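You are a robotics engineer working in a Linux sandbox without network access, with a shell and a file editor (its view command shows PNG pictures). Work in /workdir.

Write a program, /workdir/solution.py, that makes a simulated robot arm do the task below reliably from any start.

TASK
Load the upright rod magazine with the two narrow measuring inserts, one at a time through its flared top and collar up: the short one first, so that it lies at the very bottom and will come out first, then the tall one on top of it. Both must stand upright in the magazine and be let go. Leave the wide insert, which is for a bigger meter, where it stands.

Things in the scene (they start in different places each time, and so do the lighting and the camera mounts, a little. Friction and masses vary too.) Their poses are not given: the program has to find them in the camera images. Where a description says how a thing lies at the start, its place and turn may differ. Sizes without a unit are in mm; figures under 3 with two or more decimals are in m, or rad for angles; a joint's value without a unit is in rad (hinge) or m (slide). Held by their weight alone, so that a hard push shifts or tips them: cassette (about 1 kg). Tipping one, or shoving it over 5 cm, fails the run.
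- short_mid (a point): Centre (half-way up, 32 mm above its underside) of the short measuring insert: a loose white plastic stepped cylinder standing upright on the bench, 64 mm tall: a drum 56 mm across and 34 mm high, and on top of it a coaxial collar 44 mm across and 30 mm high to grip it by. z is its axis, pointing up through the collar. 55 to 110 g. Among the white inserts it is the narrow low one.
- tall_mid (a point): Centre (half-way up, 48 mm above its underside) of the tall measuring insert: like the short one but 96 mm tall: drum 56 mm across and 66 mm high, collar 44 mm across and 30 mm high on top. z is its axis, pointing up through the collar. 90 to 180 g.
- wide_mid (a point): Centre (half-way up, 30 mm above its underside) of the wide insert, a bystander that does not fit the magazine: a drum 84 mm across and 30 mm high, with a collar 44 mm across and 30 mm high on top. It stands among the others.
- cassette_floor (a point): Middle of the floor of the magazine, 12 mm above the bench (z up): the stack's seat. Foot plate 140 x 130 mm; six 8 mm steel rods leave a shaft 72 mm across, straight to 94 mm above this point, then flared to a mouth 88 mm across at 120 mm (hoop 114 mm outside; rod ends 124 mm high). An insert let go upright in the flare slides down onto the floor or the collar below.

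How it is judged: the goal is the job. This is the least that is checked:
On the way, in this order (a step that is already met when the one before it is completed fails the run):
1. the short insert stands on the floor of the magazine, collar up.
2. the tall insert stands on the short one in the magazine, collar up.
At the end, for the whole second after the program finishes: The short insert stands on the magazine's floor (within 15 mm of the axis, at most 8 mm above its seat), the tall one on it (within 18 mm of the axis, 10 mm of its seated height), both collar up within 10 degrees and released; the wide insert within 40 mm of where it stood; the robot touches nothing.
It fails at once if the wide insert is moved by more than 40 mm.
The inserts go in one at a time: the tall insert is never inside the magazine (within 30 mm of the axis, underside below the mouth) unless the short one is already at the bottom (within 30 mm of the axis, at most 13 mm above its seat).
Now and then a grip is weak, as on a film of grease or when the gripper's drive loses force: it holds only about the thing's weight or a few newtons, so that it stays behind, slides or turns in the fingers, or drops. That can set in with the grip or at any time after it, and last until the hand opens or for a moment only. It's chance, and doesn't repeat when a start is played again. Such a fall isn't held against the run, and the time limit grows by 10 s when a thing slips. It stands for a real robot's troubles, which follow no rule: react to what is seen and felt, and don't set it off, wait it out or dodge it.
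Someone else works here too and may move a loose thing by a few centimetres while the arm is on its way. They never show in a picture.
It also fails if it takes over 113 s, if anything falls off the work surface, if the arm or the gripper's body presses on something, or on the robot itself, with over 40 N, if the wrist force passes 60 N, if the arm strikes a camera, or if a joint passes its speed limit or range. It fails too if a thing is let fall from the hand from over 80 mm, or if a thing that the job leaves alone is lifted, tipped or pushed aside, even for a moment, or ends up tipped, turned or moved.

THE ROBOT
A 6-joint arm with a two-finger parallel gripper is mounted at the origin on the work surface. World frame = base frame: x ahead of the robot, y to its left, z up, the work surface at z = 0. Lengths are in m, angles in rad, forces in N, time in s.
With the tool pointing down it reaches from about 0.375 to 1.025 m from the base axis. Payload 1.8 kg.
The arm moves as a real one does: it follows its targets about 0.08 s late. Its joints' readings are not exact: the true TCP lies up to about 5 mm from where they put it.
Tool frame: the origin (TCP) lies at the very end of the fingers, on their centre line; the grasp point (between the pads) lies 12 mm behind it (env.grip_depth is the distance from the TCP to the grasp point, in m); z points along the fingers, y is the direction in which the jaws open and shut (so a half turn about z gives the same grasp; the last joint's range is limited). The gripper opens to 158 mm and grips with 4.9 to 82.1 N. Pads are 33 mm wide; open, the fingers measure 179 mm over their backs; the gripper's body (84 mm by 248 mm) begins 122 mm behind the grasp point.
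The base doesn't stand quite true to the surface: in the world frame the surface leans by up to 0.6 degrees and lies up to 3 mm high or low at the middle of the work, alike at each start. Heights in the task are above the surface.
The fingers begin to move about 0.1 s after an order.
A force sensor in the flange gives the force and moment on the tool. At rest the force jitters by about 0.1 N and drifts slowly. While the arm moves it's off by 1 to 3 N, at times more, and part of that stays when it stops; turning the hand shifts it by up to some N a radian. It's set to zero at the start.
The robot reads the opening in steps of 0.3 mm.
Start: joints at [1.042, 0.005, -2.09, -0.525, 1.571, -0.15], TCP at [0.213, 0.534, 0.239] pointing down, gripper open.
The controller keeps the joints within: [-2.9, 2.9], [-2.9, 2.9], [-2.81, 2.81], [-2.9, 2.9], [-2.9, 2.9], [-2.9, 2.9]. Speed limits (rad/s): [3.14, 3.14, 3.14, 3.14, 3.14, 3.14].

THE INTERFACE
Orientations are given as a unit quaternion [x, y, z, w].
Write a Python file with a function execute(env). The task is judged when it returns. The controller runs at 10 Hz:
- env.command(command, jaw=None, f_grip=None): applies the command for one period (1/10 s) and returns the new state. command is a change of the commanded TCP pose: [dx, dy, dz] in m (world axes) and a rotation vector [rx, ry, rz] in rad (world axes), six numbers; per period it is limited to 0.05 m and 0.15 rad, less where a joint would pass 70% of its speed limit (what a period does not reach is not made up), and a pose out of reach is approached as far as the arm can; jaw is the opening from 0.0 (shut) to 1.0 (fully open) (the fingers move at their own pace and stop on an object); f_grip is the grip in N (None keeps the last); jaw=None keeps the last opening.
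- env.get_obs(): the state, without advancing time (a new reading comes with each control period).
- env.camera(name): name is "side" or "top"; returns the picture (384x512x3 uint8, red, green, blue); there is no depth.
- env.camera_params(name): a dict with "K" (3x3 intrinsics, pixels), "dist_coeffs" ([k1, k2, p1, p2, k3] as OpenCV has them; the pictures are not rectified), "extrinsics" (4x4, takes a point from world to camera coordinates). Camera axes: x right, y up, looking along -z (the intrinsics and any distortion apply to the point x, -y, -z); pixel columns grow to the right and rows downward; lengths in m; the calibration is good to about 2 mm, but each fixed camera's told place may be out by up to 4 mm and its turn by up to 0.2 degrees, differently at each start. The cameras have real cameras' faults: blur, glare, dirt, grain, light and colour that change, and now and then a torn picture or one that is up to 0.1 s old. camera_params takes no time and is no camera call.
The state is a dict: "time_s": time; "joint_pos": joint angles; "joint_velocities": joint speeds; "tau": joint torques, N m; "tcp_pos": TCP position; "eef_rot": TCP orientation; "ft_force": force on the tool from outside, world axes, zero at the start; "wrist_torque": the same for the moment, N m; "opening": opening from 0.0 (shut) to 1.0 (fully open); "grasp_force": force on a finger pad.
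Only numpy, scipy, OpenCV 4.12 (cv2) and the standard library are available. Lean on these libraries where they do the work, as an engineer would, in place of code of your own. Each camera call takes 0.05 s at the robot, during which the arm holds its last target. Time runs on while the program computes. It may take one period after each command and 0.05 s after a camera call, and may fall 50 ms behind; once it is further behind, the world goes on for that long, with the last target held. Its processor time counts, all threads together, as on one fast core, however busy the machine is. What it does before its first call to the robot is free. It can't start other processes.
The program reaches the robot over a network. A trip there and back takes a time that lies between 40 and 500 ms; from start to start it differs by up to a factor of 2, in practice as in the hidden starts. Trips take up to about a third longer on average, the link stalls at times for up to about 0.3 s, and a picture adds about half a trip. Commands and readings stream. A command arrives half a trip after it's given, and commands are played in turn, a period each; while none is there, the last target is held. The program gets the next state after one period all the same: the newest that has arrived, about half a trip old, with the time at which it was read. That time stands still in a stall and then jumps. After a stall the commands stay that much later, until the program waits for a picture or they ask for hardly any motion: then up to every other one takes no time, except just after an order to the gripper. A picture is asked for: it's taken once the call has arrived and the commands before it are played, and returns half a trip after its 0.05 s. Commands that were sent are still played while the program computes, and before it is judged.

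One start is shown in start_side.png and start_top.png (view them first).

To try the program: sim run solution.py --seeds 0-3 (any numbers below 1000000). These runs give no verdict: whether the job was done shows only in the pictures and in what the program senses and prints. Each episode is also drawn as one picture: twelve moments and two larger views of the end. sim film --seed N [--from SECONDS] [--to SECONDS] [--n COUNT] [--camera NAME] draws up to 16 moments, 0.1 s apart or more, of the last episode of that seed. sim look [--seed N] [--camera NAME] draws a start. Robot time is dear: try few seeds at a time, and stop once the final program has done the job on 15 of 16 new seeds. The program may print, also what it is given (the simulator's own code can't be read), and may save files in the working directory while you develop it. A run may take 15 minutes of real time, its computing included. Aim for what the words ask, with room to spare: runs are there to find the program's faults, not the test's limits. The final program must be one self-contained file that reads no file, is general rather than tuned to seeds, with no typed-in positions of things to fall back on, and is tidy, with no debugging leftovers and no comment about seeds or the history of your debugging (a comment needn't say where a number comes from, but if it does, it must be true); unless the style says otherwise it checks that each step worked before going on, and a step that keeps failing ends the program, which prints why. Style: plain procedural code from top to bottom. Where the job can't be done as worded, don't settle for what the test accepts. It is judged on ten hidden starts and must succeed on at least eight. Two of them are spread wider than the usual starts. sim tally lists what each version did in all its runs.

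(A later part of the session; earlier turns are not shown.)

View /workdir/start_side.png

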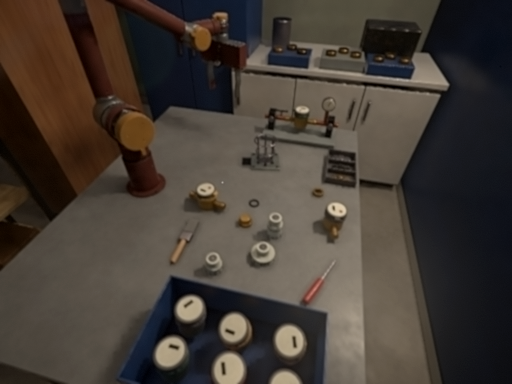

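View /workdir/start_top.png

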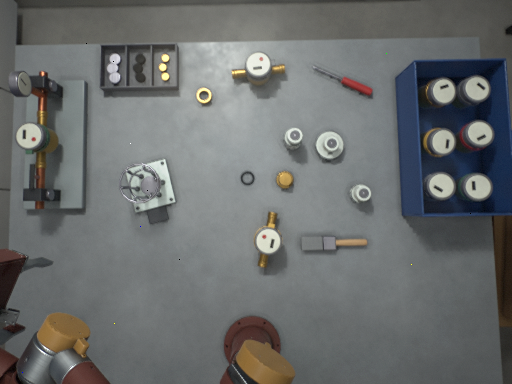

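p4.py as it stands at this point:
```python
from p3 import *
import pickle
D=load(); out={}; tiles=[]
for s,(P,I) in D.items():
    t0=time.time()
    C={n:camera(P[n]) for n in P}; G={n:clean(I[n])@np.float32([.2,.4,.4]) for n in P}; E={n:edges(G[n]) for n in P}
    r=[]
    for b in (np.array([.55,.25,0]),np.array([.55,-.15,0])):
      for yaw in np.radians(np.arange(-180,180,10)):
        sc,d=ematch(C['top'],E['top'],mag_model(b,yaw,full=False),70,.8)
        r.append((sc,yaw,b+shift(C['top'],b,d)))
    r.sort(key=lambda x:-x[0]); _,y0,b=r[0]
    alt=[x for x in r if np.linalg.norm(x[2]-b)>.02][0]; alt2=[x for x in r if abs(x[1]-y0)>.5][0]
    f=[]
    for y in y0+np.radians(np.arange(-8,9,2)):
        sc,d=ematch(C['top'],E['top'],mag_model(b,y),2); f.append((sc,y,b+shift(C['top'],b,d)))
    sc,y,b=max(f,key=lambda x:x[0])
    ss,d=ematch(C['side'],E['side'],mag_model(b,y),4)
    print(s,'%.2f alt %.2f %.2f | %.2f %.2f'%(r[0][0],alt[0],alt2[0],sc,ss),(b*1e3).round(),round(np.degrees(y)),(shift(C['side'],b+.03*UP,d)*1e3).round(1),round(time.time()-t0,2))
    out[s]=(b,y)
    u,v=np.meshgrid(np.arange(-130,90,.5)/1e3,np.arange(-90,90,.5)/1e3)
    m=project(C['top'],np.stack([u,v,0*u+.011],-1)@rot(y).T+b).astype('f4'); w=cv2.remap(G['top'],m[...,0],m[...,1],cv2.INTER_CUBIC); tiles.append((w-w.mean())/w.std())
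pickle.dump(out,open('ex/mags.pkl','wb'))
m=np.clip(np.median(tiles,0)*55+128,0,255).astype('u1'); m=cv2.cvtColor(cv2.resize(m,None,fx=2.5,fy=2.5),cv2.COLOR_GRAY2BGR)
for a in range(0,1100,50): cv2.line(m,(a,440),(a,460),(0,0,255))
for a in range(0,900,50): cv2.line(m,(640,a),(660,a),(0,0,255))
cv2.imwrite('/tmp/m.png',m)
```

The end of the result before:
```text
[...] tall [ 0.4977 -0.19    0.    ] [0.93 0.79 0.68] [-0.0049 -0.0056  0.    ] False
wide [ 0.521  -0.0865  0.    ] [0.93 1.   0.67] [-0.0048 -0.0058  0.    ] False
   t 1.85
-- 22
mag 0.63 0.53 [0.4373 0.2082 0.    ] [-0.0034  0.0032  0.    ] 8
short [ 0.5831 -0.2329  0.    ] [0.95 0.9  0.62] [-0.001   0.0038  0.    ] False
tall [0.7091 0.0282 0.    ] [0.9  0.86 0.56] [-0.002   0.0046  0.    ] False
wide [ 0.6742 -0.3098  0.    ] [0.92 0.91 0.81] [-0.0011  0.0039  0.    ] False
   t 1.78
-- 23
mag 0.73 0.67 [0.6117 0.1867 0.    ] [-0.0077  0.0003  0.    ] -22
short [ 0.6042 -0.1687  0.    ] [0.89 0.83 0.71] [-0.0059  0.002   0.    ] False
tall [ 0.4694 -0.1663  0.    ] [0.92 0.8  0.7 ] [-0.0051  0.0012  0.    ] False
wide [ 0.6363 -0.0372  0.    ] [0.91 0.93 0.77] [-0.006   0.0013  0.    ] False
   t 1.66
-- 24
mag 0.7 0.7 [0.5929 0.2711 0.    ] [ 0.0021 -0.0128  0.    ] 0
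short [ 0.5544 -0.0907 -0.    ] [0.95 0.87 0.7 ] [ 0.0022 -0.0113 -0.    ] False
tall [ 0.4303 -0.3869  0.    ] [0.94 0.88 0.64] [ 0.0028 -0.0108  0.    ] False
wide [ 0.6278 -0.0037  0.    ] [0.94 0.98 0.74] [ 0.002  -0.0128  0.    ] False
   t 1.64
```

```bash
cd /workdir; cat > go.sh <<'E'
cat solution.py rec_tail.py > dev.py; sim run dev.py --seeds $1 $2
E
time bash go.sh 1-3 --film
```

```text
seed 1: ran (59.07 s, 1.86 s of it while the program computed)
  peaks (forces smoothed over 0.04 s; joint_speed as a share of its limit): {'wrist_N': 4.13, 'joint_speed': 0.43}
  printed:
    mag 0.62 0.45 [0.5207 0.3223 0.    ] [ 0.0056 -0.0116  0.    ] 26
    short [ 0.3987 -0.2196  0.    ] [0.94 0.84 0.74] [ 0.0044 -0.0079  0.    ] False
    tall [ 0.5506 -0.1396  0.    ] [0.94 0.88 0.68] [ 0.0033 -0.0081 -0.    ] False
    wide [ 0.4419 -0.1214  0.    ] [0.94 1.03 0.85] [ 0.0046 -0.0095  0.    ] False
    track 0.95 [-0.    0.07] 10.8167
    track 0.69 [ 0.02 -0.12] 19.3333
    held [(-0.006, array([ 0.44,  0.3 , -0.12])), (0, array([ 0.42,  0.29, -1.07])), (0.006, array([ 0.38,  0.33, -2.12])), (0.012, array([ 0.35,  0.42, -3.27]))]
    23.8167 short None
    mag 0.6 0.44 [0.5206 0.3226 0.    ] [ 0.0051 -0.0118  0.    ] 26
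    short [0.5233 0.3127 0.012 ] [0.88 0.66 0.17] [-0.0038 -0.0185  0.    ] True
    tall [ 0.5506 -0.1396  0.    ] [0.94 0.88 0.69] [ 0.0032 -0.0079  0.    ] False
    wide [ 0.4419 -0.1213  0.    ] [0.94 1.04 0.85] [ 0.0046 -0.0094 -0.    ] False
    track 0.86 [ 0.02 -0.01] 36.9333
    track 0.53 [-0.01 -0.1 ] 45.05
    held [(-0.006, array([0.3 , 0.03, 0.38])), (0, array([ 0.32,  0.15, -0.74])), (0.006, array([ 0.3 ,  0.22, -1.8 ])), (0.012, array([ 0.3 ,  0.3 , -3.01]))]
    49.3083 tall None
    mag 0.56 0.4 [0.5206 0.3228 0.    ] [ 0.0053 -0.0121  0.    ] 26
    short [0.8163 0.1405 0.    ] [0.75 0.65 0.25] [ 0.014 -0.018  0.   ] False
    tall [0.5218 0.3246 0.076 ] [0.85 0.76 0.46] [ 0.0028 -0.0071 -0.    ] True
    wide [ 0.4419 -0.1213  0.    ] [0.94 1.03 0.85] [ 0.0047 -0.0095  0.    ] False
    Both inserts are loaded.
    LOG 5161444
seed 2: ran (62.99 s, 2.17 s of it while the program computed)
  peaks (forces smoothed over 0.04 s; joint_speed as a share of its limit): {'wrist_N': 7.92, 'joint_speed': 0.31}; upsets: ['short was moved 19 mm at 7.7 s']
  printed:
    mag 0.69 0.54 [0.5452 0.1671 0.    ] [-0.0031  0.002   0.    ] -24
    short [ 0.5074 -0.1451  0.    ] [0.94 0.89 0.64] [-0.0021  0.0022  0.    ] False
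    tall [ 0.5682 -0.3221  0.    ] [0.93 0.84 0.8 ] [-0.0014  0.003   0.    ] False
    wide [ 0.6894 -0.0429  0.    ] [0.93 0.95 0.54] [-0.0022  0.0026  0.    ] False
    track 0.81 [3.61 2.52] 8.8167
    track 0.81 [3.61 2.52] 8.8167
    8.8167 short it has been moved
    mag 0.7 0.54 [0.5452 0.1671 0.    ] [-0.003  0.002  0.   ] -24
    short [ 0.5241 -0.154  -0.    ] [0.94 0.9  0.62] [-0.0018  0.0023  0.    ] False
    tall [ 0.5682 -0.3222  0.    ] [0.93 0.83 0.79] [-0.0014  0.0031  0.    ] False
    wide [ 0.6894 -0.0428  0.    ] [0.94 0.95 0.55] [-0.0022  0.0027 -0.    ] False
    track 1.01 [-0.01 -0.02] 22.1083
    track 0.88 [-0.   -0.04] 28.4333
    held [(-0.006, array([0.43, 1.6 , 0.06])), (0, array([ 0.45,  1.71, -0.95])), (0.006, array([ 0.42,  1.78, -2.  ])), (0.012, array([ 0.39,  1.86, -3.27]))]
    32.1833 short None
    mag 0.69 0.53 [0.5495 0.1679 0.    ] [-0.0029  0.0018 -0.    ] -24
    short [0.5474 0.1774 0.012 ] [0.88 0.54 0.41] [-0.0021  0.0018 -0.    ] True
    tall [ 0.5683 -0.3221  0.    ] [0.94 0.83 0.79] [-0.0012  0.0032 -0.    ] False
    wide [ 0.6894 -0.0429  0.    ] [0.94 0.94 0.54] [-0.0023  0.0027 -0.    ] False
    track 1.01 [-0.01 -0.02] 44.3167
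    track 0.89 [-0.02 -0.03] 51.025
    held [(-0.006, array([ 0.48,  1.57, -0.1 ])), (0, array([ 0.5 ,  1.63, -1.21])), (0.006, array([ 0.5 ,  1.76, -2.46])), (0.012, array([ 0.5 ,  1.87, -3.61]))]
    54.55 tall None
    mag 0.64 0.43 [0.5495 0.1678 0.    ] [-0.0021  0.0023  0.    ] -24
    short [0.769  0.1314 0.    ] [0.86 0.57 0.26] [0.0021 0.0058 0.    ] False
    tall [0.5531 0.1739 0.076 ] [0.86 0.66 0.36] [-0.0048  0.0031  0.    ] True
    wide [ 0.6893 -0.0429  0.    ] [0.93 0.95 0.57] [-0.0023  0.0025  0.    ] False
    Both inserts are loaded.
    LOG 5192614
seed 3: ran (109.34 s, 2.92 s of it while the program computed)
  peaks (forces smoothed over 0.04 s; joint_speed as a share of its limit): {'wrist_N': 10.82, 'joint_speed': 0.34}; upsets: ['short was moved 25 mm at 8.9 s']
  printed:
    mag 0.68 0.64 [0.4167 0.1817 0.    ] [ 0.0024 -0.0031  0.    ] 4
    short [ 0.6073 -0.2396  0.    ] [0.93 0.87 0.68] [0.0001 0.0023 0.    ] False
    tall [ 0.4944 -0.3572  0.    ] [0.92 0.77 0.67] [0.0009 0.004  0.    ] False
    wide [ 0.647  -0.0697  0.    ] [0.96 0.92 0.82] [-0.0001  0.0012  0.    ] False
    track 0.82 [-2.38 -5.6 ] 10.9
    track 0.83 [-2.39 -5.6 ] 10.9
    10.9 short it has been moved
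    mag 0.69 0.65 [0.4167 0.1817 0.    ] [ 0.0024 -0.003   0.    ] 4
    short [ 0.5945 -0.2183  0.    ] [0.94 0.85 0.72] [-0.0005  0.0015  0.    ] False
    tall [ 0.4944 -0.3571  0.    ] [0.92 0.78 0.68] [ 0.0009  0.0041 -0.    ] False
    wide [ 0.647  -0.0697  0.    ] [0.96 0.92 0.82] [-0.0001  0.0012  0.    ] False
    track 0.94 [ 0.01 -0.02] 28.2
    track 0.91 [0.02 0.01] 36.2833
    held [(-0.006, array([ 0.47,  0.6 , -0.78])), (0, array([ 0.52,  0.64, -1.43])), (0.006, array([ 0.53,  0.6 , -2.28])), (0.012, array([ 0.54,  0.57, -3.34]))]
    40.8 short None
    mag 0.69 0.56 [0.4169 0.1819 0.    ] [ 0.0024 -0.003   0.    ] 4
    short [0.8102 0.1266 0.    ] [0.86 0.65 0.32] [ 0.0112 -0.0138  0.    ] False
    tall [ 0.4944 -0.3572  0.    ] [0.92 0.77 0.68] [0.0009 0.0041 0.    ] False
    wide [ 0.647  -0.0697  0.    ] [0.96 0.92 0.83] [-0.0001  0.0012  0.    ] False
    track 0.86 [-0.04  0.07] 53.4833
    opening 0.03328928299974664
    58.6583 short the fingers did not close on the collar
    mag 0.69 0.57 [0.4169 0.1819 0.    ] [ 0.0024 -0.0032  0.    ] 4
    short [ 0.81    0.1271 -0.    ] [0.85 0.65 0.32] [ 0.0112 -0.0118 -0.    ] False
    tall [ 0.4944 -0.3572  0.    ] [0.92 0.77 0.69] [0.001  0.0039 0.    ] False
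    wide [ 0.647  -0.0697  0.    ] [0.96 0.92 0.83] [-0.0002  0.0012  0.    ] False
    track 0.85 [-0.03  0.04] 72.8417
    opening 0.03328928299974664
    78.025 short the fingers did not close on the collar
    mag 0.68 0.57 [0.4169 0.1819 0.    ] [ 0.0024 -0.0031  0.    ] 4
    short [0.8101 0.1264 0.    ] [0.86 0.65 0.32] [ 0.0112 -0.0139  0.    ] False
    tall [ 0.4944 -0.3572  0.    ] [0.92 0.78 0.68] [0.001 0.004 0.   ] False
    wide [ 0.647  -0.0697  0.    ] [0.96 0.92 0.83] [-0.0002  0.0012 -0.    ] False
    track 0.84 [-0.02  0.05] 92.025
    opening 0.02084783379782113
    97.4 short the fingers did not close on the collar
    mag 0.69 0.56 [0.4169 0.1819 0.    ] [ 0.0023 -0.0032  0.    ] 4
    short [ 0.8101  0.127  -0.    ] [0.86 0.65 0.32] [ 0.0111 -0.0118 -0.    ] False
    tall [ 0.4945 -0.3571  0.    ] [0.92 0.78 0.68] [0.0009 0.0039 0.    ] False
    wide [ 0.647  -0.0698  0.    ] [0.96 0.92 0.83] [-0.0002  0.0011 -0.    ] False
    Stopped: the short insert was not loaded in 5 attempts.
    LOG 4977071
seed 1 drawn, picture: /workdir/pics/film_31_1.png
seed 2 drawn, picture: /workdir/pics/film_31_2.png
seed 3 drawn, picture: /workdir/pics/film_31_3.png
3 run

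real	2m0.758s
user	0m0.041s
sys	0m0.011s
```

View /workdir/pics/film_31_3.png

```bash
cd /workdir; cat > sheet.py <<'E'
import sys,pickle,cv2,numpy as np
L=pickle.load(open(f'logs/{sys.argv[1]}.pkl','rb')); t=[]; last=None
idx=[int(a) for a in sys.argv[2:]]
for k,(n,im,o) in enumerate(L['pics']):
    key=(n,tuple(o['tcp_pos'].round(2)))
    if (idx and k not in idx) or (not idx and key==last): continue
    last=key
    c=im[50:270,100:400] if n=='top' else im[90:310,130:430]
    c=cv2.resize(c[...,::-1],None,fx=1.7,fy=1.7,interpolation=cv2.INTER_CUBIC); cv2.putText(c,'%d t=%.1f'%(k,o['time_s']),(5,20),0,.6,(0,255,255),2); t.append(c)
t=t[:16]
while len(t)%4: t.append(0*t[0])
cv2.imwrite('/tmp/m.png',np.vstack([np.hstack(t[i:i+4]) for i in range(0,len(t),4)]))
E
python3 sheet.py 4977071
cat > steps.py <<'E'
import sys,pickle,numpy as np
np.set_printoptions(precision=4,suppress=True,linewidth=200)
L=pickle.load(open(f'logs/{sys.argv[1]}.pkl','rb'))
for c,j,o in L['steps']:
    if float(sys.argv[2])<=o['time_s']<=float(sys.argv[3]): print('%.2f'%o['time_s'],(c[:3]*1e3).round(1),round(j*158),(o['tcp_pos']*1e3).round(1),o['ft_force'].round(1),'%.1f %.1f'%(o['opening']*158,o['grasp_force']),np.abs(o['joint_velocities']).max().round(3))
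E
python3 steps.py 4977071 28 42
```

View /tmp/m.png

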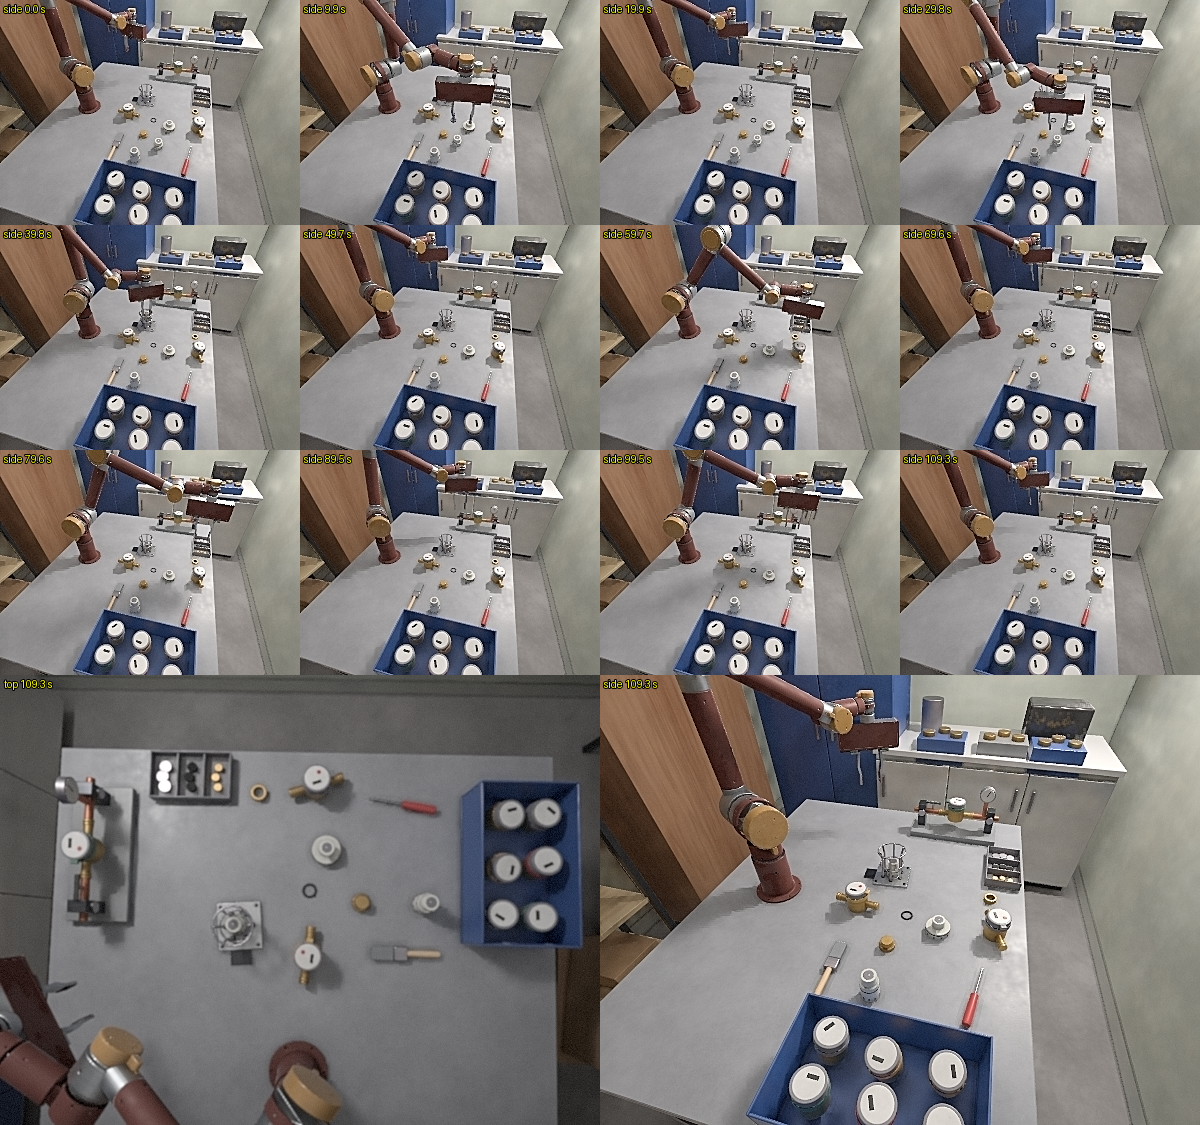

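```text
28.01 [0. 0. 0.] 78 [ 584.6 -196.7  120.4] [-1.2 -3.  -0.9] 78.0 0.0 0.007
28.11 [0. 0. 0.] 78 [ 584.3 -196.7  120.2] [-1.3 -3.4 -0.6] 78.0 0.0 0.008
28.20 [0. 0. 0.] 78 [ 584.2 -196.5  120. ] [-1.2 -3.  -0.7] 78.0 0.0 0.004
29.23 [ 1.6 -3.1  0.2] 78 [ 584.2 -197.3  120.9] [-1.3 -2.6 -0.7] 78.0 0.0 0.002
29.31 [ 3.7 -7.7  0.4] 78 [ 584.2 -197.3  120.9] [-1.3 -2.8 -0.5] 78.0 0.0 0.004
29.41 [ 3.6 -7.7  0.4] 78 [ 584.2 -197.3  120.9] [-1.1 -2.9 -0.3] 78.0 0.0 0.001
29.48 [ 1.5 -3.2  0.2] 78 [ 584.2 -197.3  120.9] [-1.3 -2.6 -0.5] 78.0 0.0 0.002
29.58 [ 0.   0.  -1.6] 78 [ 584.2 -197.3  120.9] [-0.9 -2.8 -0.6] 78.0 0.0 0.002
29.69 [ 0.   0.  -4.6] 78 [ 584.2 -197.3  120.9] [-1.1 -2.7 -0.2] 78.0 0.0 0.001
29.79 [ 0.   0.  -7.2] 78 [ 584.2 -197.4  120.9] [-1.  -2.  -0.9] 78.0 0.0 0.033
29.97 [ 0.   0.  -9.2] 78 [ 588.8 -206.4  123.2] [-1.4 -3.4  0.9] 78.0 0.0 0.19
30.07 [  0.    0.  -10.5] 78 [ 593.7 -215.6  124.5] [-0.4 -4.2  0. ] 78.0 0.0 0.123
30.15 [  0.   0. -11.] 78 [ 593.5 -217.1  123. ] [-2.4 -3.1 -0.7] 78.0 0.0 0.049
30.25 [  0.    0.  -10.5] 78 [ 594.  -218.5  121.8] [-1.8 -3.3 -0.3] 78.0 0.0 0.042
30.33 [ 0.   0.  -9.2] 78 [ 594.4 -219.2  120.9] [-1.6 -4.  -0.1] 78.0 0.0 0.039
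30.43 [ 0.   0.  -7.2] 78 [ 593.8 -218.7  116.5] [-0.9 -3.6 -1.5] 78.0 0.0 0.139
30.57 [ 0.   0.  -4.6] 78 [ 597.2 -220.2  109.2] [-0.1 -3.8  1.1] 78.0 0.0 0.235
30.68 [ 0.   0.  -1.6] 78 [ 595.1 -219.7   97.5] [-1.5 -3.2 -0.2] 78.0 0.0 0.262
30.71 [0. 0. 0.] 78 [ 594.8 -219.2   93.6] [-0.2 -3.   0.6] 78.0 0.0 0.262
30.80 [0. 0. 0.] 78 [ 592.7 -218.7   85.6] [-3.6 -2.6 -1.5] 78.0 0.0 0.2
30.90 [0. 0. 0.] 78 [ 596.6 -219.9   80.1] [ 0.1 -3.   1.3] 78.0 0.0 0.266
31.00 [0. 0. 0.] 78 [ 594.3 -219.2   67.4] [-0.7 -2.6 -1.2] 78.0 0.0 0.228
31.10 [0. 0. 0.] 78 [ 593.8 -218.7   57.5] [-1.  -3.5 -0.9] 78.0 0.0 0.219
31.22 [0. 0. 0.] 78 [ 594.3 -218.8   49.8] [-1.5 -2.  -0.5] 78.0 0.0 0.13
31.32 [0. 0. 0.] 78 [ 594.  -219.1   45.6] [-1.3 -3.6 -1.3] 78.0 0.0 0.058
31.43 [0. 0. 0.] 78 [ 594.5 -219.    44.7] [-1.  -2.5 -0.7] 78.0 0.0 0.012
31.53 [0. 0. 0.] 0 [ 594.8 -219.3   45. ] [-1.1 -2.5 -0.1] 78.0 0.0 0.005
31.66 [0. 0. 0.] 0 [ 594.6 -219.3   44.9] [-1.5 -3.  -0.1] 78.0 0.0 0.004
31.76 [0. 0. 0.] 0 [ 594.7 -219.1   44.9] [-1.3 -3.4 -0.5] 78.0 0.0 0.004
31.88 [0. 0. 0.] 0 [ 594.7 -219.3   45. ] [-1.1 -3.1 -0.5] 78.0 0.0 0.004
31.98 [0. 0. 0.] 0 [ 594.6 -219.1   44.9] [-1.  -2.6 -0.7] 78.0 0.0 0.003
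31.98 [0. 0. 0.] 0 [ 594.6 -219.2   44.8] [-1.  -2.8 -0.5] 78.0 0.0 0.003
32.07 [0. 0. 0.] 0 [ 594.7 -219.2   44.9] [-1.  -2.6 -0.6] 78.0 0.0 0.002
32.17 [0. 0. 0.] 0 [ 594.6 -219.2   44.9] [-1.2 -3.1 -0.5] 77.7 0.0 0.009
32.29 [0. 0. 0.] 0 [ 594.  -219.    44.5] [-1.6 -3.1 -1.1] 50.1 0.0 0.05
32.39 [0. 0. 0.] 0 [ 594.1 -219.    44.5] [-1.8 -3.4 -0.8] 43.7 22.0 0.017
32.53 [0. 0. 0.] 0 [ 594.2 -218.9   44.5] [-1.7 -3.3 -0.2] 43.7 22.0 0.002
32.67 [0.  0.  3.2] 0 [ 594.2 -218.9   44.5] [-1.4 -3.1 -0.5] 43.7 22.0 0.002
32.77 [0.  0.  9.2] 0 [ 594.2 -218.9   44.5] [-1.5 -2.9 -0.5] 43.7 22.0 0.003
32.88 [ 0.   0.  14.5] 0 [ 594.2 -218.9   44.5] [-1.5 -3.1 -0.6] 43.7 22.0 0.001
32.98 [ 0.   0.  18.7] 0 [ 594.2 -218.9   44.5] [-1.5 -3.  -0.7] 43.7 22.0 0.001
33.07 [ 0.   0.  21.3] 0 [ 594.2 -218.9   44.5] [-1.5 -2.9 -0.5] 43.7 22.0 0.001
33.17 [ 0.   0.  22.2] 0 [ 594.2 -218.9   44.5] [-1.5 -2.8 -0.5] 43.7 22.0 0.001
33.25 [ 0.   0.  21.3] 0 [ 594.2 -218.9   44.5] [-1.4 -2.9 -0.6] 43.7 22.0 0.002
33.35 [ 0.   0.  18.7] 0 [ 592.  -218.1   45.8] [-1.6 -4.9 -2.6] 43.7 22.0 0.238
33.45 [ 0.   0.  14.5] 0 [ 590.5 -216.9   55.3] [-0.7 -3.4 -2.5] 43.7 22.0 0.342
33.58 [0.  0.  9.2] 0 [ 590.9 -217.2   77.6] [-0.7 -3.5 -1.2] 43.7 22.0 0.459
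33.68 [0.  0.  3.2] 0 [ 591.2 -217.4   98. ] [-0.7 -1.5 -2.9] 43.7 22.0 0.537
33.78 [-0.   3.5  0. ] 0 [ 591.5 -217.5  120.1] [-0.4 -2.1 -1.2] 43.7 22.0 0.566
33.88 [-0.2 10.4  0. ] 0 [ 591.9 -217.7  142.3] [-1.5 -2.4 -1.6] 43.7 22.0 0.548
33.88 [-0.7 16.8  0. ] 0 [ 591.9 -217.7  142.3] [-1.5 -2.4 -1.6] 43.7 22.0 0.548
33.92 [-1.7 22.7  0. ] 0 [ 591.9 -217.7  149.3] [-0.7 -3.  -2.2] 43.7 22.0 0.519
34.02 [-3.2 27.6  0. ] 0 [ 592.1 -217.8  168.7] [-1.  -4.5 -0.1] 43.7 22.0 0.437
34.24 [-5.3 31.4  0. ] 0 [ 592.7 -218.2  196.1] [-1.9 -2.8 -1. ] 43.7 22.0 0.139
34.33 [-7.9 34.   0. ] 0 [ 593.3 -218.5  199.3] [-0.4 -3.2 -1. ] 43.7 22.0 0.051
34.42 [-10.6  35.2   0. ] 0 [ 592.8 -216.5  199.4] [-2.7 -4.7 -2.3] 43.7 22.0 0.083
34.58 [-13.3  35.1   0. ] 0 [ 595.  -198.2  202.5] [-0.9 -5.2 -0.4] 43.7 22.0 0.256
34.68 [-15.7  33.8   0. ] 0 [ 591.7 -176.2  200.2] [-1.7 -3.3 -1.6] 43.7 22.0 0.342
34.75 [-17.4  31.4   0. ] 0 [ 589.7 -159.2  199.7] [-1.6 -4.2 -1.7] 43.7 22.0 0.385
34.85 [-18.4  28.2   0. ] 0 [ 586.4 -130.7  200.2] [-0.3 -3.8 -1. ] 43.7 22.0 0.452
34.98 [-18.4  24.5   0. ] 0 [578.1 -87.4 200.4] [ 0.6 -2.7 -0.8] 43.7 22.0 0.523
35.08 [-17.5  20.5   0. ] 0 [568.8 -52.6 200.6] [-2.3 -3.5 -1.3] 43.7 22.0 0.56
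35.16 [-15.7  16.4   0. ] 0 [560.  -26.2 200.8] [-1.8 -4.1 -1. ] 43.7 22.0 0.578
35.26 [-13.   12.5   0. ] 0 [545.9   8.6 200.9] [-0.3 -1.9 -2.4] 43.7 22.0 0.585
35.36 [-9.8  8.7  0. ] 0 [529.9  41.7 201.2] [ 1.4 -2.6 -1.2] 43.7 22.0 0.577
35.47 [-6.1  5.1  0. ] 0 [511.4  74.5 201.9] [-0.2 -2.4 -1.3] 43.7 22.0 0.552
35.57 [-2.1  1.7  0. ] 0 [494.1 101.4 202.8] [-1.1 -0.3 -0.2] 43.7 22.0 0.513
35.65 [0. 0. 0.] 0 [479.6 120.9 203.5] [-0.5 -2.2 -0.2] 43.7 22.0 0.47
35.75 [0. 0. 0.] 0 [462.1 140.6 203.3] [ 0.  -3.6 -1.6] 43.7 22.0 0.408
35.88 [0. 0. 0.] 0 [446.4 156.3 203.3] [ 0.3 -4.2 -0.8] 43.7 22.0 0.219
35.98 [0. 0. 0.] 0 [434.1 168.3 202.6] [-1.4  0.2  0.7] 43.7 22.0 0.249
36.08 [0. 0. 0.] 0 [424.6 175.4 201.6] [-1.6 -1.  -1.2] 43.7 22.0 0.179
36.17 [0. 0. 0.] 0 [419.5 179.5 201.4] [-1.  -1.8 -0.8] 43.7 22.0 0.071
36.28 [0. 0. 0.] 0 [417.9 180.8 201.2] [-1.2 -2.7 -0.9] 43.7 22.0 0.006
37.21 [ 0.  0. -1.] 0 [417.5 180.5 200.7] [-0.4 -2.9 -1.3] 43.7 22.0 0.002
37.39 [ 0.   0.  -2.8] 0 [417.5 180.6 200.7] [-0.1 -2.8 -0.9] 43.7 22.0 0.002
37.48 [ 0.   0.  -4.6] 0 [417.5 180.6 200.8] [-0.2 -2.9 -0.9] 43.7 22.0 0.001
37.54 [ 0.   0.  -6.2] 0 [417.4 180.5 200.7] [-0.2 -3.  -0.7] 43.7 22.0 0.017
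37.64 [ 0.   0.  -7.4] 0 [417.1 180.5 200.5] [-0.1 -2.9 -1.3] 43.7 22.0 0.002
37.77 [ 0.   0.  -8.4] 0 [417.2 180.5 200.5] [-0.7 -3.1 -1. ] 43.7 22.0 0.003
37.88 [ 0.  0. -9.] 0 [417.2 180.5 200.5] [-0.5 -3.3 -0.7] 43.7 22.0 0.004
37.98 [-0.   0.  -9.2] 0 [416.3 180.3 199.6] [-0.6 -2.8 -0.8] 43.7 22.0 0.015
38.08 [ 0.  0. -9.] 0 [416.2 180.3 197.4] [-0.2 -3.1 -0.7] 43.7 22.0 0.144
38.12 [ 0.   0.  -8.4] 0 [416.5 180.3 195.8] [-0.3 -2.8 -1.6] 43.7 22.0 0.174
38.13 [ 0.   0.  -7.4] 0 [416.6 180.3 195.4] [-0.3 -3.1 -0.9] 43.7 22.0 0.175
38.23 [ 0.   0.  -6.2] 0 [416.3 180.1 191.1] [-1.1 -4.  -1.4] 43.7 22.0 0.158
38.48 [ 0.   0.  -4.6] 0 [417.3 180.4 175.2] [-0.  -2.8 -0.7] 43.7 22.0 0.302
38.58 [ 0.   0.  -2.8] 0 [417.4 180.6 166.6] [ 0.2 -2.8 -0.4] 43.7 22.0 0.327
38.67 [ 0.  0. -1.] 0 [417.4 180.6 157.5] [-0.6 -3.7 -1. ] 43.7 22.0 0.34
38.80 [0. 0. 0.] 0 [417.4 180.6 146. ] [-1.3 -3.3 -0.5] 43.7 22.0 0.338
38.90 [0. 0. 0.] 0 [417.4 180.5 137.4] [-2.  -2.8 -0.5] 43.7 22.0 0.324
38.97 [0. 0. 0.] 0 [417.4 180.5 132. ] [-1.  -3.2 -0.7] 43.7 22.0 0.297
39.04 [0. 0. 0.] 0 [417.5 180.5 126.6] [-1.  -3.4 -0.9] 43.7 22.0 0.265
39.14 [0. 0. 0.] 0 [417.5 180.6 120.6] [ 0.2 -3.5 -1.1] 43.7 22.0 0.206
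39.31 [0. 0. 0.] 0 [417.6 180.4 114.3] [-0.6 -3.2 -1.1] 43.7 22.0 0.102
39.40 [0. 0. 0.] 0 [417.6 180.4 112.9] [-0.7 -3.  -1.1] 43.7 22.0 0.043
39.50 [0. 0. 0.] 0 [417.9 180.4 112.9] [-0.6 -2.8 -1.2] 43.7 22.0 0.007
39.60 [0. 0. 0.] 50 [418.  180.5 112.9] [-0.8 -3.1 -1.3] 43.7 22.0 0.006
39.71 [0. 0. 0.] 50 [418.  180.5 113. ] [-1.  -3.2 -0.5] 43.7 22.0 0.006
39.81 [0. 0. 0.] 50 [417.9 180.5 112.9] [-1.3 -3.1 -0.6] 43.7 22.0 0.001
39.89 [0. 0. 0.] 50 [418.  180.5 113. ] [-1.  -3.1 -0.6] 43.7 22.0 0.003
39.99 [0. 0. 0.] 50 [417.9 180.5 112.9] [-1.  -3.2 -0.8] 43.7 22.0 0.001
40.10 [0. 0. 0.] 50 [417.5 180.5 112.6] [-0.9 -3.4 -1.3] 43.7 22.0 0.005
40.20 [0. 0. 0.] 50 [417.6 180.5 112.7] [-1.1 -3.3 -0. ] 46.4 0.0 0.007
40.29 [0. 0. 0.] 50 [417.5 180.3 112.6] [-1.2 -3.2  0.1] 49.4 0.4 0.012
40.39 [0.  0.  3.8] 50 [417.4 180.3 112.6] [-2.  -3.7  0.3] 49.8 0.9 0.004
40.49 [ 0.  0. 10.] 50 [417.4 180.3 112.6] [-2.1 -3.9  0.3] 50.1 0.9 0.002
40.59 [ 0.   0.  12.4] 50 [417.4 180.3 112.6] [-2.4 -4.   0.6] 50.1 0.9 0.001
40.70 [ 0.  0. 10.] 50 [417.4 180.3 112.6] [-2.5 -3.9  0.6] 50.1 0.9 0.002
40.80 [0.  0.  3.8] 50 [417.4 180.3 112.6] [-2.2 -4.   0.5] 50.1 1.0 0.003
40.88 [0.  0.  5.9] 50 [417.4 180.3 112.6] [-2.7 -3.8  0.3] 50.1 1.0 0.001
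40.98 [ 0.   0.  16.1] 50 [417.4 180.3 112.6] [-1.5 -3.8 -0.1] 50.1 0.6 0.039
41.08 [ 0.  0. 22.] 50 [414.  179.6 115.1] [-2.  -2.9 -2.7] 50.1 0.0 0.394
41.20 [ 0.  0. 22.] 50 [416.4 180.3 125.5] [ 1.7 -1.9  0.5] 50.1 0.0 0.334
41.30 [ 0.   0.  16.1] 50 [414.8 180.5 134.8] [-1.5 -2.  -0.1] 50.1 0.0 0.397
41.38 [0.  0.  5.9] 50 [417.  179.9 145. ] [-0.4 -4.9  0.4] 50.1 0.0 0.286
41.48 [-0.5  5.4  0. ] 50 [417.3 180.1 151.2] [-0.1 -4.2 -0.1] 50.1 0.0 0.223
41.58 [-2.  16.1  0. ] 50 [415.2 180.2 155.1] [-0.3 -1.6 -1.2] 50.1 0.0 0.367
41.68 [-4.4 25.9  0. ] 50 [414.5 180.1 167.7] [-3.1 -2.6 -3.1] 50.1 0.0 0.617
41.79 [-8.3 34.2  0. ] 50 [415.9 180.  191. ] [-0.3 -4.  -1.4] 50.1 0.0 0.735
41.89 [-13.5  40.4   0. ] 50 [417.1 180.  214. ] [-0.8 -5.4  1.2] 50.1 0.0 0.631
41.97 [-19.4  43.7   0. ] 50 [417.6 180.7 228.3] [ 0.5 -2.   0.9] 50.1 0.0 0.493
```

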